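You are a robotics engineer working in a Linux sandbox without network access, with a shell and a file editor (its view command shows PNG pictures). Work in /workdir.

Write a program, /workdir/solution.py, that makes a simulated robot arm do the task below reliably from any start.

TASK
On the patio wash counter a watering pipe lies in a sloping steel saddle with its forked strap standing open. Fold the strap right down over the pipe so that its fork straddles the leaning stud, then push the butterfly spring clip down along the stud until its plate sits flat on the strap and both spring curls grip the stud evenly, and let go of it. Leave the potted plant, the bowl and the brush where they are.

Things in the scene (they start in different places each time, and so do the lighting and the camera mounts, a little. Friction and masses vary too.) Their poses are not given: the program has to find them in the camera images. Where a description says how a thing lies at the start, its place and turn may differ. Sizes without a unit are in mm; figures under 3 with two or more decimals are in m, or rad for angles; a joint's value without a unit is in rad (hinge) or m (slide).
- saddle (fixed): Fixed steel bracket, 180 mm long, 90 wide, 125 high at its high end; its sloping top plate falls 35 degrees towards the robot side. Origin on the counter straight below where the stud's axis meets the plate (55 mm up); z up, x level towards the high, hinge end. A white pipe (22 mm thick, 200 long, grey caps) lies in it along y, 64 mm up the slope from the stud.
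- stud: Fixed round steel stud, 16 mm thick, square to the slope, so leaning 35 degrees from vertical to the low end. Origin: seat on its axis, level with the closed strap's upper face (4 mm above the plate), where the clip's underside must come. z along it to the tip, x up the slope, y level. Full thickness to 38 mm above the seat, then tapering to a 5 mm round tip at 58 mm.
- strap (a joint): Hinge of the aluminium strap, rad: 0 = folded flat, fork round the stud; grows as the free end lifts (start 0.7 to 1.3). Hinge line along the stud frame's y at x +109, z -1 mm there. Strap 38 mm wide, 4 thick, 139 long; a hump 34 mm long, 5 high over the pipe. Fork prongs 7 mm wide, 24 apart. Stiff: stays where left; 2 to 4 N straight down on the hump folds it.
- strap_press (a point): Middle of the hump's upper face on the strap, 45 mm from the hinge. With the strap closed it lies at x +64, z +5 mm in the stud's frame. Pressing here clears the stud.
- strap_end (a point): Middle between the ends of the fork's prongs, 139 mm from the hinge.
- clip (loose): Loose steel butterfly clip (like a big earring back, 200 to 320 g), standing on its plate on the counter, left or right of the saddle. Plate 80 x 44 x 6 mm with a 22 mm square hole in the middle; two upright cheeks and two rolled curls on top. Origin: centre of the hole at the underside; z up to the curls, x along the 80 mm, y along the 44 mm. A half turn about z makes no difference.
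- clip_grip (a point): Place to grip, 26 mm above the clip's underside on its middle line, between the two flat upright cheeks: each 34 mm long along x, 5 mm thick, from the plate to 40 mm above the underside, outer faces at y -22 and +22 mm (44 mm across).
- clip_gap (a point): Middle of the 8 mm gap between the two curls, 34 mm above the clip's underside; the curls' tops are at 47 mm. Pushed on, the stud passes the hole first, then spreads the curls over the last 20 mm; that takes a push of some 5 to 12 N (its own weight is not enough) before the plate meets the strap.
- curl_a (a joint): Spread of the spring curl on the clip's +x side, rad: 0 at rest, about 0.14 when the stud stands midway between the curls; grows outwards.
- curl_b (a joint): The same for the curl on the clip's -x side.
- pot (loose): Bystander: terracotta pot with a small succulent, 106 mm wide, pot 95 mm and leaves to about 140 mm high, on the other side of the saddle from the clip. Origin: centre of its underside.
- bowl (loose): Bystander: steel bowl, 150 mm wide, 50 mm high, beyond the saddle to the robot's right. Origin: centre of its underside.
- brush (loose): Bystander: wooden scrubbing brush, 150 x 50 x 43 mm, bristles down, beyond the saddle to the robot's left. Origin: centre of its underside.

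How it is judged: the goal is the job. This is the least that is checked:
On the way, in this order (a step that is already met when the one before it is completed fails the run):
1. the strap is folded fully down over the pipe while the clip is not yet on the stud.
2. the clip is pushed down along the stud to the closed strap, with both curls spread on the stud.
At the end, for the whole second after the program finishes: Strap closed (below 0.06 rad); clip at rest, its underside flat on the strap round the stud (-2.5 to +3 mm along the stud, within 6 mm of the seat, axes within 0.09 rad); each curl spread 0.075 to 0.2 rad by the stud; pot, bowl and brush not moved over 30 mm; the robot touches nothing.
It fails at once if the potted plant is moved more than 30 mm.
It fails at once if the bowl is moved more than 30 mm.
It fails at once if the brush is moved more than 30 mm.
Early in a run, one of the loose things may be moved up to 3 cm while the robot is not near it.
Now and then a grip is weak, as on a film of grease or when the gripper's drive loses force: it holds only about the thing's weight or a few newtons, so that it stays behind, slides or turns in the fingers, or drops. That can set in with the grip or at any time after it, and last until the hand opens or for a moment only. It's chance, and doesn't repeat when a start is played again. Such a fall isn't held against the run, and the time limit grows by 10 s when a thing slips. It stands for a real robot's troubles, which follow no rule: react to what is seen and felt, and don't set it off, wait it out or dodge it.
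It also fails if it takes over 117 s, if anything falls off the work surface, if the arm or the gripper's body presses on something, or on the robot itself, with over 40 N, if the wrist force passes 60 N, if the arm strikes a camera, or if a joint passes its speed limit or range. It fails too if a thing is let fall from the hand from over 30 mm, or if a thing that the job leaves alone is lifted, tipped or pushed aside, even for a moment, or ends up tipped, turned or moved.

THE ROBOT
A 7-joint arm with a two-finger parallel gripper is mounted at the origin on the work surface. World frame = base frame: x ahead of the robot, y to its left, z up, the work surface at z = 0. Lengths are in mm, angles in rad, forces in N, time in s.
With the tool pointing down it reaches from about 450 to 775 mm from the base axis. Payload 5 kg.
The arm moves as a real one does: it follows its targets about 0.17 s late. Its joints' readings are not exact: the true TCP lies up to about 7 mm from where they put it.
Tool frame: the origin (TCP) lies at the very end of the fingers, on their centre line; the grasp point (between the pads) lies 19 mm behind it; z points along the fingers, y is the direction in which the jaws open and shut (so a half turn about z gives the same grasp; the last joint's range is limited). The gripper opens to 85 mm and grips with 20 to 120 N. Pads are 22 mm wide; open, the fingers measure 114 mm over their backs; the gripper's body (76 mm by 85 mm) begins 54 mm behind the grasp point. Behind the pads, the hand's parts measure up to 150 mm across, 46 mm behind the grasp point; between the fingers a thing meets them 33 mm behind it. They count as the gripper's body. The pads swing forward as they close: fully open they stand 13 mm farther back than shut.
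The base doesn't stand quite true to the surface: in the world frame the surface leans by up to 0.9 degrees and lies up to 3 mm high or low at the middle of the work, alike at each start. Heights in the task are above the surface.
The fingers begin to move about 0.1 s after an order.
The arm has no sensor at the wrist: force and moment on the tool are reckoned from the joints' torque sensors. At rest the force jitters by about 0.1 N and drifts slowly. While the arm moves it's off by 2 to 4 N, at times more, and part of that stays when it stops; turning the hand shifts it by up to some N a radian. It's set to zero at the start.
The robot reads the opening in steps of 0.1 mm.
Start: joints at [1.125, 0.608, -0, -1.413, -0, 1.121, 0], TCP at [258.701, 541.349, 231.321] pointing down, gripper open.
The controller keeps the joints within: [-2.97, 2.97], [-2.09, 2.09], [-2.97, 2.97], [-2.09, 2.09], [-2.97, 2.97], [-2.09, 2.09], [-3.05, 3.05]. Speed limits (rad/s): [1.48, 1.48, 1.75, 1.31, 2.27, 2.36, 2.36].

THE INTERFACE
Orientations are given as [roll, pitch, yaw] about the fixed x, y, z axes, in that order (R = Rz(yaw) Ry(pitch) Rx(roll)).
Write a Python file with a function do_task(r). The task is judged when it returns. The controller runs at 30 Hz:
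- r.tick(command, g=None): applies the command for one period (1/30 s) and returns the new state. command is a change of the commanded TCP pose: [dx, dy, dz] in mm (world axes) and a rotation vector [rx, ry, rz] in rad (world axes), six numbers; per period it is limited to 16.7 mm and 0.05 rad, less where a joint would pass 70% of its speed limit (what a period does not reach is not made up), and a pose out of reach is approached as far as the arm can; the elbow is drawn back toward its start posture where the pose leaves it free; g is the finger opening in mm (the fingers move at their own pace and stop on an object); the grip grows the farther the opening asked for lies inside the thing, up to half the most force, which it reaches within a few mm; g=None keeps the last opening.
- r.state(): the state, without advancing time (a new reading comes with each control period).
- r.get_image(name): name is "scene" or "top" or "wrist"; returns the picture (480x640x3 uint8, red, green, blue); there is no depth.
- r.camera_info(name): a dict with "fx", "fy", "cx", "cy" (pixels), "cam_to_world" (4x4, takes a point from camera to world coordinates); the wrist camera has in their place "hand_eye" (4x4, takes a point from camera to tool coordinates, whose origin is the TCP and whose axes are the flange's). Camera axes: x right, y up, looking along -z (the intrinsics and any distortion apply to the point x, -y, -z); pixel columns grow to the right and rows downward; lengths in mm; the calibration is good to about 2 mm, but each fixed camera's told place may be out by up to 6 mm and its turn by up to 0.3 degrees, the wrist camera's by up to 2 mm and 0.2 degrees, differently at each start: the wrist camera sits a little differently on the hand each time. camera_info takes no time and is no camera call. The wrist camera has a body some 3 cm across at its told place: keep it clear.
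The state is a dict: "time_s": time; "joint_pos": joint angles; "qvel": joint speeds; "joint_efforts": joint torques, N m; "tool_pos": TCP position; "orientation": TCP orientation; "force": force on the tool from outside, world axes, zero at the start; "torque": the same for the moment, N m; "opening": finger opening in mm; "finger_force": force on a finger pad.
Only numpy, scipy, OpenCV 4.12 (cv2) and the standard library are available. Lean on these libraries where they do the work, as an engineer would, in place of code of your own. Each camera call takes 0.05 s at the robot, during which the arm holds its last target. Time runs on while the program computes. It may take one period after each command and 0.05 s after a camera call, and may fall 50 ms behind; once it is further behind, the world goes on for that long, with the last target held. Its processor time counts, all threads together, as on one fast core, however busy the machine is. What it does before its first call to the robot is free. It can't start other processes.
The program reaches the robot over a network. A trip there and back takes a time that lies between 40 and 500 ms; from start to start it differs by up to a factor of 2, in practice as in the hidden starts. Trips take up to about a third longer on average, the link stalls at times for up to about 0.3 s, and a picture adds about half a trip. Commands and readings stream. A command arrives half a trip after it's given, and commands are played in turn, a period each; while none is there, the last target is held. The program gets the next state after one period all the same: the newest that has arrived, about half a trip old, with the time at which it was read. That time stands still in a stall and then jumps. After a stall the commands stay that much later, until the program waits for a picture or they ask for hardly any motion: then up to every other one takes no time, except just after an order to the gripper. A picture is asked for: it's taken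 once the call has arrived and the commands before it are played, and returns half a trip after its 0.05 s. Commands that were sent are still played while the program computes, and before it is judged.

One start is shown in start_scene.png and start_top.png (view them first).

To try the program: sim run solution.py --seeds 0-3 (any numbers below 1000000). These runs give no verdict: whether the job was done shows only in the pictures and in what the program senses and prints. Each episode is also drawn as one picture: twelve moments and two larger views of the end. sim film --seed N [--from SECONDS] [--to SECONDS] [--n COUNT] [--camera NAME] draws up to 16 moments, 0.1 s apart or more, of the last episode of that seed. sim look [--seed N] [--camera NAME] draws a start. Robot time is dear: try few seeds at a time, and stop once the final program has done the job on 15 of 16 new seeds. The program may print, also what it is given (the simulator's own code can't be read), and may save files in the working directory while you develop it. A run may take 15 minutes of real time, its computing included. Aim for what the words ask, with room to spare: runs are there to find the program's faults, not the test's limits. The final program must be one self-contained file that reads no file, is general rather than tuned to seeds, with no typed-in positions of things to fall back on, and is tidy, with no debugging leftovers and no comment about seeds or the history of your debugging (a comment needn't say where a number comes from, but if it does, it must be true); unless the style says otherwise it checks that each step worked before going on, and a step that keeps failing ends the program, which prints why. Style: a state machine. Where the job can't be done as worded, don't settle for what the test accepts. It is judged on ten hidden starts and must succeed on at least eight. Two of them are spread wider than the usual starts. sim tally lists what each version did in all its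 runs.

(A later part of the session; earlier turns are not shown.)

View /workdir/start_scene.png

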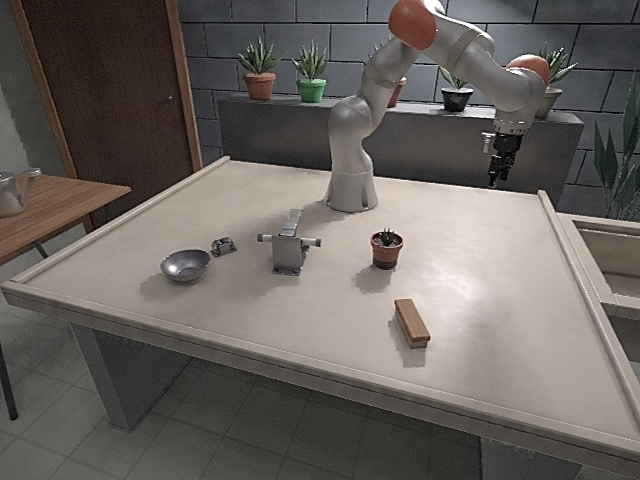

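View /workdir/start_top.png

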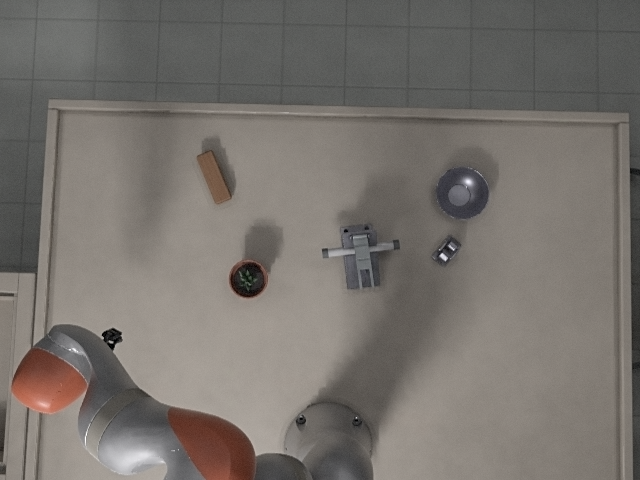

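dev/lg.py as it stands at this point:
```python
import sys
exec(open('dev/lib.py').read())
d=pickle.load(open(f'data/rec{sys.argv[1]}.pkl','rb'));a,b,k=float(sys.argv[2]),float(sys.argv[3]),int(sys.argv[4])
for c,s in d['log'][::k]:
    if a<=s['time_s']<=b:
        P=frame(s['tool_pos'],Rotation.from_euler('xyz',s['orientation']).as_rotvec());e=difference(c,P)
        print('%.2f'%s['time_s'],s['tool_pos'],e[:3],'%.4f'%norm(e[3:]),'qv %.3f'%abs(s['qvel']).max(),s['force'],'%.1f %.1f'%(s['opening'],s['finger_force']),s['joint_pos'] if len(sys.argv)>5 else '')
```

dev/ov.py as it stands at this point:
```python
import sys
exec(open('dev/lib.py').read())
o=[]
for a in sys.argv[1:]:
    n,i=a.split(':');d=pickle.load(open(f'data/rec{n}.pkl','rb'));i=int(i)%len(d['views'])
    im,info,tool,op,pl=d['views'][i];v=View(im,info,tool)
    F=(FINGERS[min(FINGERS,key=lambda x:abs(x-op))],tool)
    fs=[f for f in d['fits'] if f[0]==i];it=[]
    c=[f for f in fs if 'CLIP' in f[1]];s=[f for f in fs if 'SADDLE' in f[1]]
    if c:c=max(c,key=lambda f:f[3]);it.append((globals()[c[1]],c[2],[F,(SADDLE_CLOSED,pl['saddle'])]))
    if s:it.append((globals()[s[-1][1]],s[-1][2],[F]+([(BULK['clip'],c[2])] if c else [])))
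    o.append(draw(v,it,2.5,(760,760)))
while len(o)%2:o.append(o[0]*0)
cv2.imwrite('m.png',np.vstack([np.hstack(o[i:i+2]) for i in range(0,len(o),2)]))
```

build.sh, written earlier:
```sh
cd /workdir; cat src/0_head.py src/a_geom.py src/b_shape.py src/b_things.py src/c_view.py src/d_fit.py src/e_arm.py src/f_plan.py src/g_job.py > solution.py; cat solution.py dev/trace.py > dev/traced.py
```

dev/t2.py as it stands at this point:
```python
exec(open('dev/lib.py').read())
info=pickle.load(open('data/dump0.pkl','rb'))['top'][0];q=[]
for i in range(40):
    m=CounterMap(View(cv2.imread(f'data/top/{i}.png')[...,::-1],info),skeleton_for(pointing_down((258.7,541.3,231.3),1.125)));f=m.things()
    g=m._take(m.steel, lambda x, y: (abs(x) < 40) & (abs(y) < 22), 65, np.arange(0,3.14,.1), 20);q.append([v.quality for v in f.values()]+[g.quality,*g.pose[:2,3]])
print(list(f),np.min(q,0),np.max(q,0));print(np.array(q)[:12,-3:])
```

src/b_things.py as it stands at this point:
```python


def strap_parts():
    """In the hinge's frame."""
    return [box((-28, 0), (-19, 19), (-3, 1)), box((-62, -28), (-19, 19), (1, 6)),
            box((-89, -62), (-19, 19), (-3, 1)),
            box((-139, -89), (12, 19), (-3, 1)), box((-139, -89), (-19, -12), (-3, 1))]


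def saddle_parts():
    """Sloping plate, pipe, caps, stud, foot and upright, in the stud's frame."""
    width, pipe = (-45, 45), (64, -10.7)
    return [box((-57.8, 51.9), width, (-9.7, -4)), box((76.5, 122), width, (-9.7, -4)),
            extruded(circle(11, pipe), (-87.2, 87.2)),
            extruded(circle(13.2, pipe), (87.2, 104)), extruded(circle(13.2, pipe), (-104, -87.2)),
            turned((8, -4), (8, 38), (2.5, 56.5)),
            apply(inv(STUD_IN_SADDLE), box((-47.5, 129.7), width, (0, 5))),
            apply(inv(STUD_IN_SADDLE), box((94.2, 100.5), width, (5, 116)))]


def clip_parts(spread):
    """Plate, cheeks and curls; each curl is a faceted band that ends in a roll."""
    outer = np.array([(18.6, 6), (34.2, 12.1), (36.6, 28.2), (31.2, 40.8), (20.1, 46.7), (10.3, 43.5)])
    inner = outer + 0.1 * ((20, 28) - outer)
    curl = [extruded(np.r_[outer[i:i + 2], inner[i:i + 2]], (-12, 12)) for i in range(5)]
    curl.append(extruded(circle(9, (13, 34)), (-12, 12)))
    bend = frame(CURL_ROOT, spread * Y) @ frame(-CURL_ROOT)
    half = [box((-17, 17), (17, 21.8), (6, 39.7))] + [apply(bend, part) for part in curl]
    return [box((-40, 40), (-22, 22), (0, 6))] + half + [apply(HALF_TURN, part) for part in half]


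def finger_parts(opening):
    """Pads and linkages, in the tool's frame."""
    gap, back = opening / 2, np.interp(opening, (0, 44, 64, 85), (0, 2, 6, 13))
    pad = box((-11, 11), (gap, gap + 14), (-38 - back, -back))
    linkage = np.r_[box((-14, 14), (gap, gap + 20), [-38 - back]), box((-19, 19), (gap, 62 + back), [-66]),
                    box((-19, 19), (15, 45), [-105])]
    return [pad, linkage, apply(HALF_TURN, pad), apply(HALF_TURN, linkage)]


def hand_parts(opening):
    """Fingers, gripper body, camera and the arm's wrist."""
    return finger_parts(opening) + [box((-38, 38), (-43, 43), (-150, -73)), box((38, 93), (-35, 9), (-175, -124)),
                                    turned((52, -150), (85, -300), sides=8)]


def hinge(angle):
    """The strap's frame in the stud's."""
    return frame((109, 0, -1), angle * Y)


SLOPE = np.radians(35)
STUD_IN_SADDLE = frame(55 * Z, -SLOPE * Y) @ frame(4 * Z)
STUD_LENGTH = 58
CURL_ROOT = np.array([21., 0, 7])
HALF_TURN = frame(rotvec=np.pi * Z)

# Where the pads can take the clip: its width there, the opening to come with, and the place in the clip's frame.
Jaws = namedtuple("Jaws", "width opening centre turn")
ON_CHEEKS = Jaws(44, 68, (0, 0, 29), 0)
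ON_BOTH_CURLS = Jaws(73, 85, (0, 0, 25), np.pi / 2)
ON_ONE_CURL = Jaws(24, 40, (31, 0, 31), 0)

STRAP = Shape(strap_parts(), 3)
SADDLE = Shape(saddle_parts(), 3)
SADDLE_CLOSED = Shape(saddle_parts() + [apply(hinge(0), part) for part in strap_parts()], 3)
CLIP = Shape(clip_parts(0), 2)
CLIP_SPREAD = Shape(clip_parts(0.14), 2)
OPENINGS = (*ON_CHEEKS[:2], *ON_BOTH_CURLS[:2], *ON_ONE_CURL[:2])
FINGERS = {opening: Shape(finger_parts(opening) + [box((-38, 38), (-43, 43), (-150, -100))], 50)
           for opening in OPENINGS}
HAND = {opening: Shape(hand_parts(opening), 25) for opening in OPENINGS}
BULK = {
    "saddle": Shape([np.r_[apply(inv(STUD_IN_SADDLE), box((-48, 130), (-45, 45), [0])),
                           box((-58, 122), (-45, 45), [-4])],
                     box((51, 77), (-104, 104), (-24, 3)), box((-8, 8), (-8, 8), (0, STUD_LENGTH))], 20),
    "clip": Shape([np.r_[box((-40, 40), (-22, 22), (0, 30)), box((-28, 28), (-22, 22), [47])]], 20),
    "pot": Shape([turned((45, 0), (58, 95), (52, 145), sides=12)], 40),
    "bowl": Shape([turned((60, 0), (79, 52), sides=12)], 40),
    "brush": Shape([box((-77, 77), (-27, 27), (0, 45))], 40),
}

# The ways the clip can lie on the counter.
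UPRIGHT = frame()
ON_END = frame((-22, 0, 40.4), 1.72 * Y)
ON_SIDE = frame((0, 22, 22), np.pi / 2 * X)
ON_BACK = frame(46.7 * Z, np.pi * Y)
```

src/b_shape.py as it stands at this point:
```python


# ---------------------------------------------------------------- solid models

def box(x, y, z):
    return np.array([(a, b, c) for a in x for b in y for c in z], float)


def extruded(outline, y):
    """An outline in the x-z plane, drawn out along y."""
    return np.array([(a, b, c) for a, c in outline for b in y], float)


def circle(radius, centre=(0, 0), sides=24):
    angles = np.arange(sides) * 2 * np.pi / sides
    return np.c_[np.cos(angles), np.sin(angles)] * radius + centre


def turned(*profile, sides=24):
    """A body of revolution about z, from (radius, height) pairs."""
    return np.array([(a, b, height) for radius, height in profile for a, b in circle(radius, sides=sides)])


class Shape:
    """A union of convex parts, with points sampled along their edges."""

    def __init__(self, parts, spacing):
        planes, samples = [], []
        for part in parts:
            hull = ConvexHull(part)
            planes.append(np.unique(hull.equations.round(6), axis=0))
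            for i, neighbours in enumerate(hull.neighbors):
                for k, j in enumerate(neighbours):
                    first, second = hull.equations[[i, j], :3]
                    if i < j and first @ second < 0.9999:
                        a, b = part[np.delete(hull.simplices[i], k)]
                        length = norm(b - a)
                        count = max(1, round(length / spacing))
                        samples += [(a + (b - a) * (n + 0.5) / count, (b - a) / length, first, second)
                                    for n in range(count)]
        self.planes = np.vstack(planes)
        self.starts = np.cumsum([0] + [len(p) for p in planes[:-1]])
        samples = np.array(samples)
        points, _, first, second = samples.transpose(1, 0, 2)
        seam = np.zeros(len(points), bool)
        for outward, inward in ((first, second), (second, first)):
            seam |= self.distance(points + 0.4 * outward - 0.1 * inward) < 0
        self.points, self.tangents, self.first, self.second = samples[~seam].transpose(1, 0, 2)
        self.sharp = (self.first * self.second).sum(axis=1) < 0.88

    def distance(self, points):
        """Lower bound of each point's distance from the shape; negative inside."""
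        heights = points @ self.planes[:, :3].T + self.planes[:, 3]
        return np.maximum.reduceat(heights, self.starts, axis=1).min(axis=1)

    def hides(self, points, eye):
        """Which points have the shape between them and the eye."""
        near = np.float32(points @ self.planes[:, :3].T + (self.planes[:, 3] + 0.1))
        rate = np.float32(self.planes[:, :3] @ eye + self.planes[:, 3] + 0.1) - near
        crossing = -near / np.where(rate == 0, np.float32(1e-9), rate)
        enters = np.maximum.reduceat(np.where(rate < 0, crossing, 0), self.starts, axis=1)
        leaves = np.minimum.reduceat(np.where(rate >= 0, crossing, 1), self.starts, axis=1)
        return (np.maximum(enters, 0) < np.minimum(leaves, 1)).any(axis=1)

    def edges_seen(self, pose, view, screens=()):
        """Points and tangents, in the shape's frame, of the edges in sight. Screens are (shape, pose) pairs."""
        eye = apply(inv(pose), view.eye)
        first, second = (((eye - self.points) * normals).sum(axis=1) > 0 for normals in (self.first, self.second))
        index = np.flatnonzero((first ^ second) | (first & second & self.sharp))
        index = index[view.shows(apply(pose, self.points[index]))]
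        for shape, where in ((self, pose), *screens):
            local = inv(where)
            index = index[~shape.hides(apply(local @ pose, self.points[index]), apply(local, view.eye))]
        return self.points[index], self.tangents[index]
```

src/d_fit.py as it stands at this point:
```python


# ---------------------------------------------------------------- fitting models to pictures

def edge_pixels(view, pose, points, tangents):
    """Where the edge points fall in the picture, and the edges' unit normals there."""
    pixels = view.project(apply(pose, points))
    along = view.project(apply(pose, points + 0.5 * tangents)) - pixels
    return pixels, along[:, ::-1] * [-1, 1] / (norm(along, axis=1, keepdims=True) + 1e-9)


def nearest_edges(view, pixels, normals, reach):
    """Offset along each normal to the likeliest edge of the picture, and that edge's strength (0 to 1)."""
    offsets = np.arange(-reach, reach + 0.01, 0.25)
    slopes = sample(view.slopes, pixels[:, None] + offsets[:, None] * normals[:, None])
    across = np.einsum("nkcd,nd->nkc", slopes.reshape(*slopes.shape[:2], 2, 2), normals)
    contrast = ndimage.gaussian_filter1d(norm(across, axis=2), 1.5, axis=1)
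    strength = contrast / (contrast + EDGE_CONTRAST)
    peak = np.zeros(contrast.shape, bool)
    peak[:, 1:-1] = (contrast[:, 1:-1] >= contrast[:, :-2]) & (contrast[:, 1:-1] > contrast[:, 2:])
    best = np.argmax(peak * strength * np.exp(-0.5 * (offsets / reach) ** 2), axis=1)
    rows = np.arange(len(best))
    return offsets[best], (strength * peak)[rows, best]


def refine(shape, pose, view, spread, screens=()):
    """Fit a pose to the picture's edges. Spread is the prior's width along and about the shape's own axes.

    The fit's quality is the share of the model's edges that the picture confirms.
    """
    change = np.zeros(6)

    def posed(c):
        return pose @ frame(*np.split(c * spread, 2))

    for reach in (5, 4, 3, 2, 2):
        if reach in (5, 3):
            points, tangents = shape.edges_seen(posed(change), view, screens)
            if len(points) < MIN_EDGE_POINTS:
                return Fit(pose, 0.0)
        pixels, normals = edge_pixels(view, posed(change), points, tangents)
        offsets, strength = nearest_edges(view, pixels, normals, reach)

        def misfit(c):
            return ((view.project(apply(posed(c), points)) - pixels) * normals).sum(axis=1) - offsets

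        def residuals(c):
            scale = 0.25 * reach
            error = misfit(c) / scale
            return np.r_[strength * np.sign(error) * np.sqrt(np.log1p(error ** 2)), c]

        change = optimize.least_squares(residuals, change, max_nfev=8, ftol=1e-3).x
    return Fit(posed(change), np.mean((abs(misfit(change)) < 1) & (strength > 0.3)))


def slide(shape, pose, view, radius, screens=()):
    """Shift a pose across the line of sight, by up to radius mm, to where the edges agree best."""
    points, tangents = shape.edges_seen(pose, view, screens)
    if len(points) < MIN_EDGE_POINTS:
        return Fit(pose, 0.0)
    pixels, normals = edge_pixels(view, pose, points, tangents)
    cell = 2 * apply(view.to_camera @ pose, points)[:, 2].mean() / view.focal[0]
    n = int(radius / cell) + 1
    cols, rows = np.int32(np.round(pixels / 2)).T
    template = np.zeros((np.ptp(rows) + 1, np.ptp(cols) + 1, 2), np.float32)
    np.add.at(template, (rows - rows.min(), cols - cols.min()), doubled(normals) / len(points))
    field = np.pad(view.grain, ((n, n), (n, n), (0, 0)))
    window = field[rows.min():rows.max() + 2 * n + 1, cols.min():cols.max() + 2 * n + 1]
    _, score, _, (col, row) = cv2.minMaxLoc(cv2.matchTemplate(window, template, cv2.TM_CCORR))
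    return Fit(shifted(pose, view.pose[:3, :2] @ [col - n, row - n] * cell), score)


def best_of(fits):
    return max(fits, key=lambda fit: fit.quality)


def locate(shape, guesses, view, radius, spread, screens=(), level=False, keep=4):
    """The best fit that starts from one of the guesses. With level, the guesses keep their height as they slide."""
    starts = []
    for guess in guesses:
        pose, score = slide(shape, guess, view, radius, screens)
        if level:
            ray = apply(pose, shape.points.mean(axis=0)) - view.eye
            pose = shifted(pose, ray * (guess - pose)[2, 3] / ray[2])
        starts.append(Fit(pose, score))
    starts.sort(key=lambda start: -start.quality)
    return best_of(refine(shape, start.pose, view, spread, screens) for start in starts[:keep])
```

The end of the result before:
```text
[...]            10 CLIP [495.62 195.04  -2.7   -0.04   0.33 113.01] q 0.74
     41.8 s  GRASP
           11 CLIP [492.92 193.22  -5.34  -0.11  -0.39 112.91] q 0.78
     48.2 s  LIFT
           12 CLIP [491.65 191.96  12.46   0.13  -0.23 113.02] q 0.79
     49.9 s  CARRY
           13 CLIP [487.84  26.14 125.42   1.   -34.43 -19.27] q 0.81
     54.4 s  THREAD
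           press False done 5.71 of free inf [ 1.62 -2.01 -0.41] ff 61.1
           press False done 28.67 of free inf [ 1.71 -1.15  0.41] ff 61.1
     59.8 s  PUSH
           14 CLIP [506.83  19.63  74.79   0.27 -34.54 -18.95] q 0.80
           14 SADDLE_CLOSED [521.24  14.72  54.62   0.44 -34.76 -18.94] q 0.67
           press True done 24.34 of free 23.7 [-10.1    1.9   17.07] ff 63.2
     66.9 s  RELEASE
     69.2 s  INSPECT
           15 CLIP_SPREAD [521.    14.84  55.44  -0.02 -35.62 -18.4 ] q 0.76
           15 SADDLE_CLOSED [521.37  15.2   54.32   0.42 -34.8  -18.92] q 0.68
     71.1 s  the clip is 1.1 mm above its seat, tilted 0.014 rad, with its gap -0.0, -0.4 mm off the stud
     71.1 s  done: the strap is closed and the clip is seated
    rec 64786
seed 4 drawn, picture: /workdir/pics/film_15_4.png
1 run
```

```bash
cd /workdir; sim run dev/traced.py --seeds 6-11 > out1.txt; grep -E "seed|peaks|the |stopped|rec|Error" out1.txt; grep -oE "(CLIP|SADDLE)[A-Z_]* .* q [0-9.]+" out1.txt | awk '{print $1,$NF}' | sort -k2 -n | head -12
```

```text
seed 6: ran (51.82 s, 1.62 s of it while the program computed)
  peaks (forces smoothed over 0.04 s; joint_speed as a share of its limit): {'wrist_N': 29.75, 'joint_speed': 0.5}
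     18.3 s  the strap is at 0.000 rad
     50.1 s  the clip is 0.3 mm above its seat, tilted 0.012 rad, with its gap -0.3, 0.2 mm off the stud
     50.1 s  done: the strap is closed and the clip is seated
    rec 32127
seed 7: ran (71.88 s, 2.23 s of it while the program computed)
  peaks (forces smoothed over 0.04 s; joint_speed as a share of its limit): {'wrist_N': 41.4, 'joint_speed': 0.41}
     18.3 s  the strap is at 0.000 rad
     52.4 s  the clip is 2.1 mm above its seat, tilted 0.021 rad, with its gap 0.3, 0.5 mm off the stud
     64.0 s  the clip met no stop
     70.1 s  the clip is -0.0 mm above its seat, tilted 0.019 rad, with its gap -1.2, 0.1 mm off the stud
     70.1 s  done: the strap is closed and the clip is seated
    rec 83812
seed 8: ran (61.36 s, 1.99 s of it while the program computed)
  peaks (forces smoothed over 0.04 s; joint_speed as a share of its limit): {'wrist_N': 58.02, 'joint_speed': 0.49}
     14.3 s  the strap is at 0.000 rad
     46.9 s  the clip is -0.0 mm above its seat, tilted 0.014 rad, with its gap -1.8, -0.2 mm off the stud
     53.4 s  the clip met no stop
     59.6 s  the clip is 1.8 mm above its seat, tilted 0.002 rad, with its gap -0.3, -0.2 mm off the stud
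     59.6 s  done: the strap is closed and the clip is seated
    rec 31751
seed 9: ran (52.64 s, 1.62 s of it while the program computed)
  peaks (forces smoothed over 0.04 s; joint_speed as a share of its limit): {'wrist_N': 28.99, 'joint_speed': 0.51}
     17.7 s  the strap is at 0.000 rad
     50.9 s  the clip is 1.3 mm above its seat, tilted 0.014 rad, with its gap 0.5, 0.2 mm off the stud
     50.9 s  done: the strap is closed and the clip is seated
    rec 6004
seed 10: ran (57.49 s, 1.54 s of it while the program computed)
  peaks (forces smoothed over 0.04 s; joint_speed as a share of its limit): {'wrist_N': 27.34, 'joint_speed': 0.4}
     18.4 s  the strap is at 0.000 rad
     55.8 s  the clip is 0.3 mm above its seat, tilted 0.012 rad, with its gap -0.5, -0.8 mm off the stud
     55.8 s  done: the strap is closed and the clip is seated
    rec 759
seed 11: stopped at 53.56 s: the force at the wrist passed 60 N (53.56 s, 2.11 s of it while the program computed)
  peaks (forces smoothed over 0.04 s; joint_speed as a share of its limit): {'wrist_N': 60.56, 'joint_speed': 0.48}
     13.6 s  the strap is at 0.000 rad
     45.3 s  the clip is 2.9 mm above its seat, tilted 0.016 rad, with its gap 0.5, -0.2 mm off the stud
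    rec 90317
seed 6 drawn, picture: /workdir/pics/film_21_6.png
seed 7 drawn, picture: /workdir/pics/film_21_7.png
seed 8 drawn, picture: /workdir/pics/film_21_8.png
seed 9 drawn, picture: /workdir/pics/film_21_9.png
seed 10 drawn, picture: /workdir/pics/film_21_10.png
seed 11 drawn, picture: /workdir/pics/film_21_11.png
SADDLE_CLOSED 0.56
SADDLE_CLOSED 0.66
SADDLE_CLOSED 0.67
SADDLE_CLOSED 0.67
SADDLE_CLOSED 0.67
CLIP 0.68
SADDLE_CLOSED 0.68
CLIP 0.69
SADDLE 0.69
SADDLE_CLOSED 0.69
SADDLE_CLOSED 0.69
SADDLE_CLOSED 0.69
```

```bash
cd /workdir; awk '/^seed (7|8|11):/{s=1;p=0;print} /^seed (6|9|10):/{s=0} /PUSH/{p=1} s&&p' out1.txt | head -90; python3 dev/lg.py 90317 47.5 54 5; python3 dev/lg.py 31751 49.5 55.5 5;  python3 dev/ov.py 90317:8 90317:9 90317:10 31751:9
```

View /workdir/m.png

```text
seed 7: ran (71.88 s, 2.23 s of it while the program computed)
     40.4 s  PUSH
           8 CLIP [546.49  67.08  76.45  -0.69 -35.65 -11.56] q 0.83
           8 SADDLE_CLOSED [561.72  63.84  55.36  -0.81 -35.64 -11.75] q 0.67
           press True done 23.96 of free 24.7 [-10.29   2.06  21.15] ff 64.1
     47.9 s  RELEASE
     50.3 s  INSPECT
           9 CLIP_SPREAD [560.61  64.66  55.1   -0.43 -34.59 -11.45] q 0.82
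           9 SADDLE_CLOSED [561.91  63.58  53.54  -0.78 -35.65 -11.75] q 0.69
     52.4 s  the clip is 2.1 mm above its seat, tilted 0.021 rad, with its gap 0.3, 0.5 mm off the stud
     52.4 s  REGRIP
     56.0 s  PUSH
           10 CLIP [559.72  66.93  55.9   -0.14 -33.28 -11.75] q 0.68
           10 CLIP [567.65  65.31  60.96  -0.12 -50.61 -11.79] q 0.74
           10 SADDLE_CLOSED [561.39  63.92  55.66  -0.73 -35.66 -11.87] q 0.68
           press False done 2.99 of free -0.6 [-11.67   0.15   9.45] ff 71.2
     64.0 s  the clip met no stop
     64.0 s  RELEASE
     66.4 s  INSPECT
           11 CLIP_SPREAD [560.28  64.9   54.54  -0.88 -34.62 -10.86] q 0.79
           11 SADDLE_CLOSED [561.69  64.26  55.65  -0.68 -35.69 -11.81] q 0.67
     70.1 s  the clip is -0.0 mm above its seat, tilted 0.019 rad, with its gap -1.2, 0.1 mm off the stud
     70.1 s  done: the strap is closed and the clip is seated
    rec 83812
seed 8: ran (61.36 s, 1.99 s of it while the program computed)
     35.0 s  PUSH
           8 CLIP [503.4   97.81  74.12  -0.29 -34.7   13.94] q 0.76
           8 SADDLE_CLOSED [518.31 101.49  54.8   -0.16 -34.77  13.69] q 0.56
           press True done 22.31 of free 24.2 [-14.38  -2.24  18.13] ff 63.9
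     42.2 s  RELEASE
     44.7 s  INSPECT
           9 CLIP_SPREAD [516.6  100.8   52.54  -0.14 -33.93  13.52] q 0.78
           9 SADDLE_CLOSED [518.35 101.44  53.83  -0.1  -34.73  13.6 ] q 0.70
     46.9 s  the clip is -0.0 mm above its seat, tilted 0.014 rad, with its gap -1.8, -0.2 mm off the stud
     46.9 s  REGRIP
     50.4 s  PUSH
           10 CLIP [518.16 103.84  50.83   0.89 -33.32  12.66] q 0.73
           10 SADDLE_CLOSED [517.55 101.31  55.43  -0.11 -34.75  13.66] q 0.66
           press False done -0.01 of free -6.0 [ 0.01 -0.02  0.02] ff 65.0
     53.4 s  the clip met no stop
     53.4 s  RELEASE
     55.9 s  INSPECT
           11 CLIP_SPREAD [517.28 100.83  55.16  -0.52 -34.85  14.4 ] q 0.83
           11 SADDLE_CLOSED [518.38 101.35  53.84  -0.04 -34.75  13.59] q 0.69
     59.6 s  the clip is 1.8 mm above its seat, tilted 0.002 rad, with its gap -0.3, -0.2 mm off the stud
     59.6 s  done: the strap is closed and the clip is seated
    rec 31751
seed 11: stopped at 53.56 s: the force at the wrist passed 60 N (53.56 s, 2.11 s of it while the program computed)
     33.7 s  PUSH
           8 CLIP [595.36 -54.4   76.44   0.47 -34.73 -21.18] q 0.76
           8 SADDLE_CLOSED [609.76 -60.55  54.38   0.36 -34.59 -21.43] q 0.67
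           press True done 24.01 of free 25.5 [-14.09   4.97  18.96] ff 71.6
     40.9 s  RELEASE
     43.3 s  INSPECT
           9 CLIP_SPREAD [608.59 -60.24  56.5    0.53 -35.44 -21.12] q 0.85
           9 SADDLE_CLOSED [609.34 -60.5   53.57   0.35 -34.6  -21.39] q 0.69
     45.3 s  the clip is 2.9 mm above its seat, tilted 0.016 rad, with its gap 0.5, -0.2 mm off the stud
     45.3 s  REGRIP
     48.9 s  PUSH
           10 CLIP [613.35 -61.29  57.55   0.06 -35.89 -21.15] q 0.69
           10 CLIP [604.98 -57.97  59.19   0.23 -25.45 -21.16] q 0.71
           10 SADDLE_CLOSED [609.1  -59.83  55.73   0.42 -34.68 -21.46] q 0.71
           press True done 2.49 of free 3.9 [-6.85  1.67 20.13] ff 73.8
     53.3 s  RELEASE
    rec 90317
seed 6 drawn, picture: /workdir/pics/film_21_6.png
seed 7 drawn, picture: /workdir/pics/film_21_7.png
seed 8 drawn, picture: /workdir/pics/film_21_8.png
seed 9 drawn, picture: /workdir/pics/film_21_9.png
seed 10 drawn, picture: /workdir/pics/film_21_10.png
seed 11 drawn, picture: /workdir/pics/film_21_11.png
6 run
47.60 [595.11 -55.17  66.96] [ 0.97 -0.35 -5.52] 0.0001 qv 0.092 [-2.75  4.04 -0.62] 68.0 0.0 
47.77 [595.9  -55.41  62.52] [ 0.18 -0.11 -1.08] 0.0001 qv 0.027 [-2.09  2.84  0.08] 68.0 0.0 
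47.93 [596.05 -55.46  61.58] [ 0.03 -0.07 -0.14] 0.0000 qv 0.003 [-2.14  3.22  0.18] 68.0 0.0 
48.10 [596.12 -55.48  61.52] [-0.04 -0.05 -0.07] 0.0002 qv 0.001 [-2.16  3.24  0.3 ] 68.0 0.0 
48.25 [596.12 -55.47  61.48] [-0.04 -0.05 -0.04] 0.0002 qv 0.002 [-2.17  3.23  0.26] 68.0 0.0 
48.42 [596.12 -55.5   61.49] [-0.04 -0.03 -0.04] 0.0001 qv 0.003 [-2.25  3.37  0.49] 68.0 0.0 
48.60 [596.12 -55.51  61.48] [-0.04 -0.01 -0.04] 0.0002 qv 0.015 [-4.5  -0.99  2.29] 44.9 3.7 
48.77 [596.05 -55.48  61.57] [ 0.03 -0.05 -0.13] 0.0001 qv 0.003 [-6.08  3.95  7.52] 43.2 64.4 
48.92 [596.04 -55.46  61.58] [ 0.04 -0.07 -0.14] 0.0001 qv 0.003 [-6.13  4.03  7.58] 43.2 64.4 
50.27 [596.03 -55.44  61.5 ] [ 0.13 -0.13 -0.1 ] 0.0137 qv 0.003 [-5.08  4.33  5.46] 43.2 67.0 
50.44 [596.02 -55.47  61.51] [ 0.56 -0.36 -0.3 ] 0.0832 qv 0.002 [-5.08  4.36  5.39] 43.2 67.0 
50.60 [596.05 -55.49  61.54] [ 0.91 -0.57 -0.5 ] 0.1455 qv 0.003 [-5.02  4.37  5.48] 43.2 67.0 
50.76 [596.05 -55.47  61.44] [ 1.   -0.65 -0.45] 0.1534 qv 0.221 [-5.72  3.99  5.75] 43.2 67.0 
50.93 [596.05 -55.58  61.08] [ 1.   -0.53 -0.09] 0.1032 qv 0.613 [-17.89   9.36  22.94] 43.2 69.3 
51.11 [596.33 -55.69  61.01] [ 0.73 -0.42 -0.01] 0.0377 qv 0.480 [-24.02  10.25  30.77] 43.2 70.7 
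51.27 [596.46 -55.65  61.12] [ 0.59 -0.47 -0.13] 0.0091 qv 0.129 [-22.82   9.83  31.78] 43.2 70.9 
51.44 [596.6  -55.73  61.21] [ 0.45 -0.39 -0.22] 0.0023 qv 0.017 [-21.31  10.    30.43] 43.2 70.9 
51.60 [596.66 -55.72  61.24] [ 0.4  -0.4  -0.25] 0.0014 qv 0.003 [-21.83   9.86  30.27] 43.2 70.9 
51.76 [596.61 -55.71  61.2 ] [ 0.44 -0.41 -0.21] 0.0013 qv 0.001 [-21.91   9.83  30.26] 43.2 70.9 
51.92 [596.64 -55.67  61.24] [ 0.42 -0.44 -0.24] 0.0012 qv 0.003 [-21.94   9.84  30.1 ] 43.2 70.9 
52.10 [596.62 -55.72  61.23] [ 0.43 -0.39 -0.24] 0.0013 qv 0.002 [-21.96   9.81  30.14] 43.2 70.9 
52.26 [596.62 -55.68  61.21] [ 0.44 -0.44 -0.22] 0.0013 qv 0.002 [-21.79   9.83  30.13] 43.2 70.9 
52.42 [596.64 -55.74  61.23] [ 0.24 -0.04 -0.43] 0.0001 qv 0.002 [-21.79   9.89  30.21] 43.2 70.9 
52.60 [596.64 -55.73  61.25] [ 0.91 -0.3  -1.48] 0.0002 qv 0.002 [-21.78   9.95  29.96] 43.2 70.9 
52.75 [596.62 -55.68  61.22] [ 1.58 -0.6  -2.47] 0.0001 qv 0.003 [-21.8    9.85  29.92] 43.2 70.9 
52.92 [596.66 -55.8   61.1 ] [ 1.67 -0.53 -2.54] 0.0002 qv 0.007 [-25.54  10.43  36.09] 43.2 71.5 
53.09 [597.38 -56.01  60.51] [ 1.33 -0.46 -2.52] 0.0004 qv 0.017 [-26.7   11.27  39.58] 43.2 72.2 
53.27 [598.13 -56.19  59.59] [ 0.76 -0.35 -1.9 ] 0.0006 qv 0.021 [-22.25   9.12  43.94] 43.2 73.0 
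49.59 [503.68  97.72  57.86] [ 0.05  0.01 -0.02] 0.0001 qv 0.004 [-3.33  8.66 -1.23] 68.0 0.0 
49.76 [503.69  97.71  57.83] [0.03 0.02 0.01] 0.0001 qv 0.003 [-3.06  8.86 -1.14] 68.0 0.0 
49.92 [503.71  97.76  57.83] [ 0.02 -0.02  0.01] 0.0001 qv 0.002 [-3.1   8.91 -1.05] 68.0 0.0 
50.10 [503.71  97.75  57.8 ] [ 0.02 -0.02  0.03] 0.0001 qv 0.002 [-3.12  8.82 -1.18] 58.7 0.0 
50.26 [503.69  97.69  57.89] [ 0.04  0.05 -0.05] 0.0001 qv 0.005 [-6.38  7.67  6.86] 43.3 64.9 
50.42 [503.68  97.67  57.91] [ 0.04  0.06 -0.07] 0.0001 qv 0.002 [-6.22  7.6   6.52] 43.3 64.9 
51.37 [503.71  97.67  57.91] [ 0.05  0.03 -0.06] 0.0004 qv 0.003 [-6.29  7.56  6.55] 43.3 64.9 
51.53 [503.7   97.64  57.9 ] [ 0.75 -0.81  0.22] 0.0132 qv 0.004 [-6.31  7.53  6.46] 43.3 64.9 
51.71 [503.71  97.69  57.94] [ 1.57 -1.88  0.5 ] 0.0281 qv 0.003 [-6.22  7.62  6.44] 43.3 64.9 
51.88 [503.74  97.66  57.91] [ 1.64 -1.97  0.57] 0.0297 qv 0.007 [-6.36  8.01  6.37] 43.3 64.9 
52.04 [503.81  97.48  57.93] [ 1.57 -1.79  0.55] 0.0259 qv 0.068 [-6.33 12.17  4.32] 43.3 64.6 
52.21 [504.24  96.74  58.12] [ 1.14 -1.05  0.36] 0.0132 qv 0.104 [-8.39 10.47  5.35] 43.3 64.6 
52.37 [504.64  96.08  58.31] [ 0.74 -0.39  0.18] 0.0040 qv 0.036 [-10.22  10.25   6.01] 43.3 64.9 
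52.51 [504.77  95.85  58.38] [ 0.61 -0.16  0.1 ] 0.0019 qv 0.010 [-10.86   9.8    7.39] 43.3 65.0 
52.68 [504.73  95.88  58.36] [ 0.64 -0.19  0.12] 0.0016 qv 0.001 [-11.13  10.07   7.55] 43.3 65.0 
52.88 [504.76  95.85  58.38] [ 0.62 -0.16  0.1 ] 0.0015 qv 0.002 [-10.99  10.1    7.58] 43.3 65.0 
53.04 [504.76  95.84  58.39] [ 0.62 -0.15  0.09] 0.0015 qv 0.002 [-11.01  10.03   7.6 ] 43.3 65.0 
53.21 [504.72  95.86  58.36] [ 0.65 -0.17  0.12] 0.0016 qv 0.001 [-10.86  10.07   7.49] 43.3 65.0 
53.38 [504.71  95.87  58.33] [ 0.05 -0.    0.03] 0.0001 qv 0.002 [-10.82  10.08   7.54] 43.3 65.0 
53.54 [504.76  95.88  58.38] [-0.   -0.01 -0.01] 0.0000 qv 0.003 [-10.81  10.15   7.46] 43.3 65.0 
53.68 [504.76  95.88  58.38] [ 0.01 -0.01 -0.01] 0.0001 qv 0.003 [-10.82  10.1    7.54] 43.3 65.0 
53.88 [504.77  95.88  58.38] [-0.   -0.01 -0.01] 0.0001 qv 0.003 [-10.84  10.06   7.54] 43.3 65.0 
54.01 [504.76  95.88  58.38] [ 0.   -0.01 -0.01] 0.0001 qv 0.002 [-10.95  10.09   7.48] 43.3 65.0 
54.21 [505.27  95.84  58.48] [-0.51  0.03 -0.11] 0.0013 qv 0.007 [-3.96  8.65 -0.6 ] 43.3 64.1 
54.38 [505.34  95.75  58.49] [-0.58  0.11 -0.13] 0.0015 qv 0.002 [-3.89  7.34  0.9 ] 43.3 63.5 
54.55 [505.35  95.71  58.5 ] [-0.59  0.16 -0.13] 0.0015 qv 0.002 [-3.53  7.26 -0.06] 43.3 59.0 
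54.72 [505.4   95.72  58.47] [-0.64  0.15 -0.11] 0.0016 qv 0.001 [-3.17  7.29 -1.8 ] 44.3 0.1 
54.86 [505.38  95.67  58.46] [-0.61  0.2  -0.1 ] 0.0016 qv 0.001 [-2.66  7.25 -2.  ] 45.1 0.0 
55.05 [505.38  95.64  58.48] [-0.61  0.23 -0.11] 0.0016 qv 0.001 [-2.69  7.22 -1.89] 55.6 0.0 
55.19 [505.37  95.7   58.48] [-0.66  0.16  0.14] 0.0016 qv 0.002 [-2.66  7.24 -1.87] 68.0 0.0 
55.36 [505.35  95.7   58.44] [-2.13 -0.06  8.52] 0.0015 qv 0.001 [-2.67  7.3  -1.87] 68.0 0.0
```

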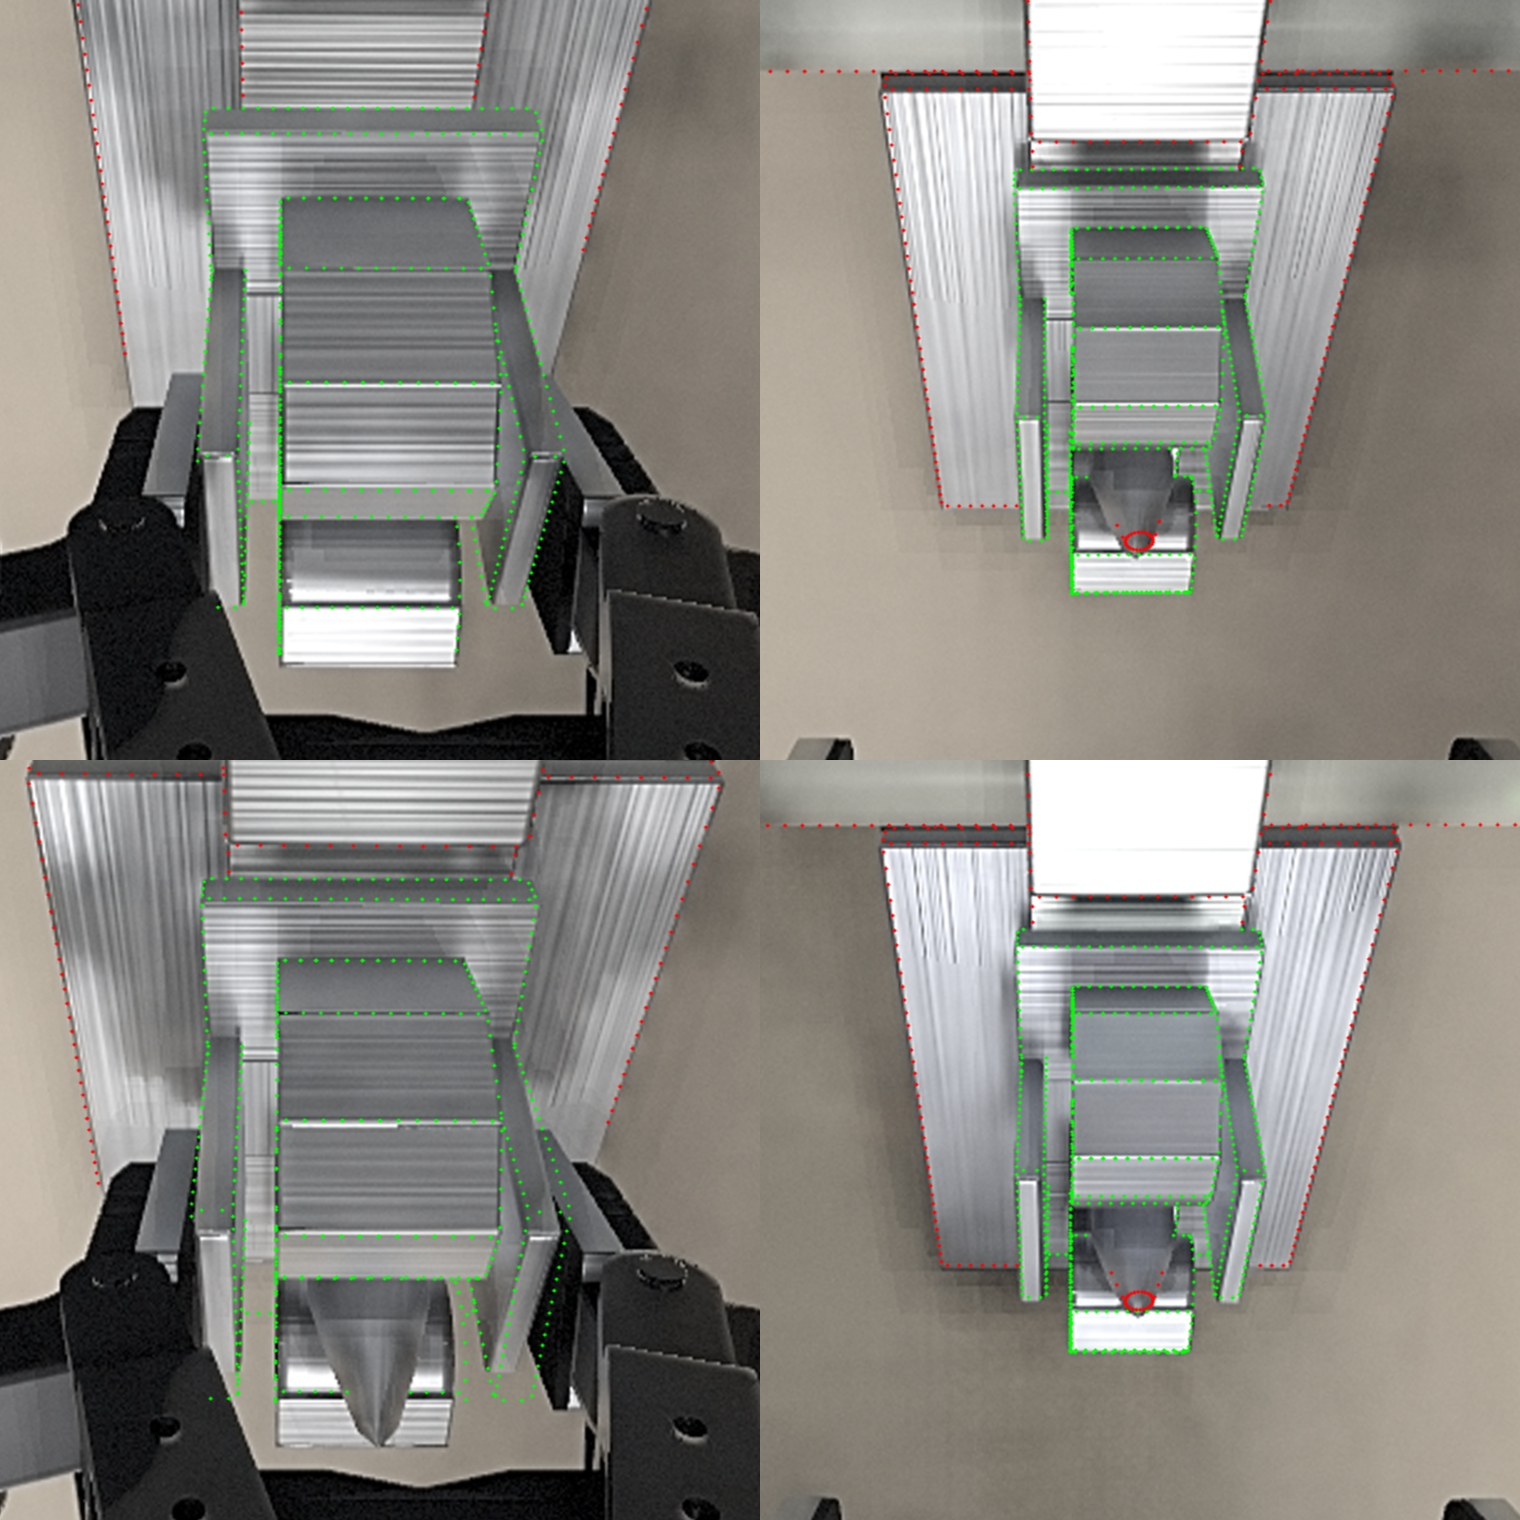

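```bash
cd /workdir; mkdir -p data/bench; cp data/rec*.pkl data/bench/; cat > dev/bench.py <<'E'
import sys
exec(open('dev/lib.py').read())
for a in sys.argv[1:]:
    if '=' in a: exec(a)
def one(f):
    d=pickle.load(open(f,'rb'));F=d['fits']
    sc=[x for x in F if x[1]=='SADDLE_CLOSED']
    if len(sc)<3:return
    def V(i):
        im,info,tool,op,pl=d['views'][i];return View(im,info,tool),tool,(FINGERS[min(FINGERS,key=lambda x:abs(x-op))],tool)
    v,t,fg=V(sc[0][0]);f0=refine(SADDLE_CLOSED,sc[0][2],v,STANDING,[fg]);S0=f0.pose
    ip=sc[1][0];hs=[];qs=[]
    g=[x for x in F if x[0]==ip-3][-1][2];v,t,fg=V(ip-3);g2=locate(CLIP,[g],v,10,STANDING,[fg]).pose
    nom=inv(shifted(d['views'][ip-2][2],-LIFT*Z));H0=nom@g2;H=nom@g
    if H[1,1]>0:H=H@HALF_TURN;H0=H0@HALF_TURN
    for i in (ip-2,ip-1,ip):
        v,t,fg=V(i);c=locate(CLIP,[t@H],v,5,LOOSE,[fg,(SADDLE_CLOSED,S0)]);hs.append(inv(t)@c.pose);qs.append(c.quality)
    f1=refine(SADDLE_CLOSED,S0,v,KNOWN,[fg,(BULK['clip'],c.pose)]);S1=f1.pose
    L=[s for _,s in d['log']];k=max(i for i,s in enumerate(L) if norm(s['tool_pos']-t[:3,3])<1e-6);z=L[k]['force']
    s=next(s for s in L[k:] if norm(s['force']-z)>19);tc=frame(s['tool_pos'],Rotation.from_euler('xyz',s['orientation']).as_rotvec())
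    ii=sc[2][0];v,t,fg=V(ii);c=locate(CLIP_SPREAD,[S1@frame(h*Z) for h in (-1.5,0,1.5,3)],v,3,LOOSE,[fg,(SADDLE_CLOSED,S1)]);f2=refine(SADDLE_CLOSED,S1,v,KNOWN,[fg,(BULK['clip'],c.pose)]);T=inv(f2.pose)@c.pose
    return os.path.basename(f),np.r_[[(inv(S1)@tc@h)[2,3] for h in [H0]+hs],(inv(S0)@tc@hs[-1])[2,3],[(inv(hs[2])@h)[0,3] for h in [H0]+hs[:2]],T[2,3],apply(T,34*Z)[0],show(T)[4],min(qs),c.quality,f0.quality,f1.quality,f2.quality]
from multiprocessing import Pool
R=[r for r in Pool(4).map(one,sorted(glob.glob('data/bench/*'))) if r]
print('contact z (pre,lift,carry,push,push/S0) | x(pre,lift,carry - push) | insp h, along, pitch | q')
if 'v' in sys.argv:
    for n,r in R:print('%14s'%n,r)
A=np.array([r for n,r in R]);print('mean',A.mean(0));print('std ',A.std(0));print('min ',A.min(0))
E
export OMP_NUM_THREADS=1 OPENBLAS_NUM_THREADS=1; python3 dev/bench.py v
python3 - <<'E'
exec(open('dev/sub.py').read())
sub('src/b_things.py',('turned((8, -4), (8, 38), (2.5, 56.5))','turned((8, -4), (8, 38), (5.2, 48), (2.5, 55), (0, STUD_LENGTH))'))
sub('src/b_shape.py',('''        return self.points[index], self.tangents[index]''','''        _, distinct = np.unique(view.project(apply(pose, self.points[index])) // 3, axis=0, return_index=True)
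        return self.points[index[distinct]], self.tangents[index[distinct]]'''))
E
sh build.sh; python3 dev/bench.py
python3 - <<'E'
exec(open('dev/sub.py').read())
between('src/d_fit.py','def nearest_edges','def slide','''def nearest_edges(view, pixels, normals, reach):
    """The likeliest edge of the picture along each normal: its offset, strength (0 to 1), trust and polarity.

    An edge is trusted less the more rivals it has, as among the streaks of brushed steel.
    """
    offsets = np.arange(-6, 6.01, 0.25)
    slopes = sample(view.slopes, pixels[:, None] + offsets[:, None] * normals[:, None])
    across = np.einsum("nkcd,nd->nkc", slopes.reshape(*slopes.shape[:2], 2, 2), normals)
    contrast = ndimage.gaussian_filter1d(norm(across, axis=2), SM, axis=1)
    peaks = contrast * (contrast == ndimage.maximum_filter1d(contrast, 3, axis=1))
    strength = peaks / (peaks + EDGE_CONTRAST) * (abs(offsets) < reach)
    best = np.arange(len(pixels)), np.argmax(strength * np.exp(-0.5 * (offsets / reach) ** 2), axis=1)
    trust = strength[best] * (peaks[best] / (peaks.max(axis=1) + 1e-6)) ** RIV
    return offsets[best[1]], strength[best], trust, np.tanh(across[best][:, 0] / POL)


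SM=1.5;RIV=0;POL=20;BLOOM=0.5;SC=0.25
def refine(shape, pose, view, spread, screens=()):
    """Fit a pose to the picture's edges. Spread is the prior's width along and about the shape's own axes.

    Bright faces look larger than they are, so that bloom is fitted along with the pose.
    The fit's quality is the share of the model's edges that the picture confirms.
    """
    change = np.zeros(7)

    def posed(c):
        return pose @ frame(*np.split(c[:6] * spread, 2))

    for reach in (5, 4, 3, 2, 2):
        if reach in (5, 3):
            points, tangents = shape.edges_seen(posed(change), view, screens)
            if len(points) < MIN_EDGE_POINTS:
                return Fit(pose, 0.0)
        pixels, normals = edge_pixels(view, posed(change), points, tangents)
        offsets, strength, trust, polarity = nearest_edges(view, pixels, normals, reach)

        def misfit(c):
            return ((view.project(apply(posed(c), points)) - pixels) * normals).sum(axis=1) - offsets - BLOOM * c[6] * polarity

        def residuals(c):
            error = misfit(c) / (SC * reach)
            return np.r_[trust * np.sign(error) * np.sqrt(np.log1p(error ** 2)), c]

        change = optimize.least_squares(residuals, change, max_nfev=8, ftol=1e-3).x
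    return Fit(posed(change), np.mean((abs(misfit(change)) < 1) & (strength > 0.3)))


''')
E
sh build.sh; for a in "RIV=0" "RIV=1" "RIV=1;BLOOM=0" "RIV=1;SM=2.5" "RIV=1;POL=5" "RIV=1;SC=.4"; do echo $a; python3 dev/bench.py "$a" | tail -3|head -2; done
```

```text
contact z (pre,lift,carry,push,push/S0) | x(pre,lift,carry - push) | insp h, along, pitch | q
   rec1849.pkl [ 0.9   0.84  0.79  0.8   0.98  0.72 -0.05 -0.06 -0.3  -0.83 -0.07  0.84  0.84  0.82  0.74  0.79]
  rec21746.pkl [ 0.77  0.39  0.29  0.36  0.18  1.06  0.03 -0.12  1.4  -0.19  1.36  0.82  0.83  0.86  0.74  0.77]
  rec31751.pkl [ 2.61  2.35  2.56  2.42  3.53  0.55  0.14  0.27 -0.09 -1.82  0.84  0.77  0.78  0.74  0.56  0.7 ]
  rec32127.pkl [ 0.1   0.53  0.62  0.69  0.49 -0.59 -0.42 -0.13  0.38 -0.28 -0.67  0.8   0.84  0.82  0.68  0.75]
   rec3490.pkl [ 0.87  0.6   0.83  0.85  1.08  0.31 -0.4  -0.1   0.51 -0.72  1.21  0.81  0.78  0.86  0.76  0.78]
  rec35033.pkl [ 1.62  1.58  1.08  0.65 -0.06 -0.18 -0.44 -0.93 -0.99 -1.9   0.05  0.73  0.85  0.84  0.76  0.75]
   rec6004.pkl [ 0.64  0.27  0.5   0.61  1.06 -0.07 -1.06 -0.28  1.27  0.53 -0.84  0.8   0.86  0.84  0.69  0.79]
  rec64786.pkl [ 1.07  0.89  0.89  0.9   1.87  1.18  0.52  0.16  0.96 -0.12 -0.86  0.79  0.76  0.76  0.67  0.7 ]
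    rec759.pkl [ 0.43  0.27  0.07  0.34  1.19  0.89  0.09 -0.46  0.34 -0.48 -0.68  0.76  0.83  0.82  0.85  0.73]
  rec83812.pkl [ 2.34  2.    2.31  2.36  2.16  0.32 -0.03 -0.04  2.36  0.15  0.11  0.82  0.82  0.8   0.68  0.69]
  rec90317.pkl [ 3.83  2.7   3.08  1.77  0.7  -0.29 -0.01  0.35  2.85  0.51 -0.79  0.73  0.85  0.71  0.67  0.67]
  rec95027.pkl [ 0.07  0.15  0.22  0.22  1.01  0.4  -0.43 -0.08  1.08 -0.55  1.51  0.88  0.82  0.87  0.83  0.75]
  rec97816.pkl [ 0.34  0.17  0.2   0.21  0.4   1.09  0.09  0.01  1.38 -0.32  0.82  0.73  0.84  0.84  0.77  0.76]
   rec9999.pkl [ 1.77  2.06  2.02  2.08  2.11  0.34 -0.3  -0.17  0.31 -0.79  0.55  0.8   0.87  0.79  0.7   0.73]
mean [ 1.24  1.06  1.1   1.02  1.19  0.41 -0.16 -0.11  0.82 -0.49  0.18  0.79  0.83  0.81  0.72  0.74]
std  [1.04 0.86 0.94 0.76 0.92 0.53 0.37 0.3  0.99 0.7  0.84 0.04 0.03 0.05 0.07 0.04]
min  [ 0.07  0.15  0.07  0.21 -0.06 -0.59 -1.06 -0.93 -0.99 -1.9  -0.86  0.73  0.76  0.71  0.56  0.67]
contact z (pre,lift,carry,push,push/S0) | x(pre,lift,carry - push) | insp h, along, pitch | q
mean [ 1.32  1.11  1.12  1.11  1.23  0.5  -0.08 -0.19  0.8  -0.49  0.25  0.77  0.82  0.81  0.71  0.75]
std  [0.94 0.84 0.9  0.88 1.13 0.62 0.29 0.31 0.98 0.72 0.99 0.04 0.02 0.06 0.07 0.03]
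min  [ 0.18  0.22  0.06  0.23 -0.38 -0.95 -0.53 -1.06 -1.19 -1.98 -0.78  0.69  0.78  0.7   0.53  0.69]
RIV=0
mean [ 1.1   0.88  0.92  0.88  0.94  0.44 -0.11 -0.16  0.7  -0.37  0.27  0.78  0.81  0.86  0.73  0.81]
std  [0.75 0.55 0.56 0.56 0.8  0.75 0.38 0.39 0.91 0.72 0.87 0.04 0.03 0.02 0.04 0.04]
RIV=1
mean [ 1.11  0.84  0.81  0.8   0.9   0.68  0.06 -0.05  0.74 -0.33  0.2   0.78  0.81  0.86  0.72  0.8 ]
std  [0.73 0.53 0.52 0.53 0.8  0.63 0.25 0.22 0.9  0.7  0.9  0.04 0.03 0.03 0.05 0.04]
RIV=1;BLOOM=0
mean [ 1.38  1.11  1.07  1.08  1.23  0.68  0.03 -0.08  0.79 -0.48  0.13  0.77  0.81  0.81  0.71  0.73]
std  [1.   0.85 0.94 0.92 1.16 0.52 0.22 0.17 0.98 0.7  0.83 0.04 0.02 0.05 0.06 0.04]
RIV=1;SM=2.5
mean [ 1.13  0.84  0.8   0.79  0.97  0.7   0.08 -0.02  0.74 -0.33  0.18  0.75  0.79  0.84  0.68  0.78]
std  [0.78 0.53 0.53 0.53 0.83 0.63 0.24 0.17 0.97 0.75 0.93 0.04 0.03 0.02 0.05 0.04]
RIV=1;POL=5
mean [ 1.2   0.89  0.86  0.86  0.94  0.69  0.06 -0.04  0.87 -0.24  0.12  0.78  0.81  0.86  0.7   0.79]
std  [0.8  0.56 0.55 0.56 0.82 0.65 0.25 0.22 0.89 0.73 0.9  0.04 0.03 0.02 0.05 0.05]
RIV=1;SC=.4
mean [ 1.06  0.75  0.76  0.71  0.74  0.7   0.06 -0.02  0.54 -0.43  0.21  0.79  0.81  0.87  0.73  0.82]
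std  [0.81 0.48 0.49 0.54 0.69 0.61 0.21 0.19 0.96 0.79 0.87 0.04 0.03 0.02 0.05 0.04]
```

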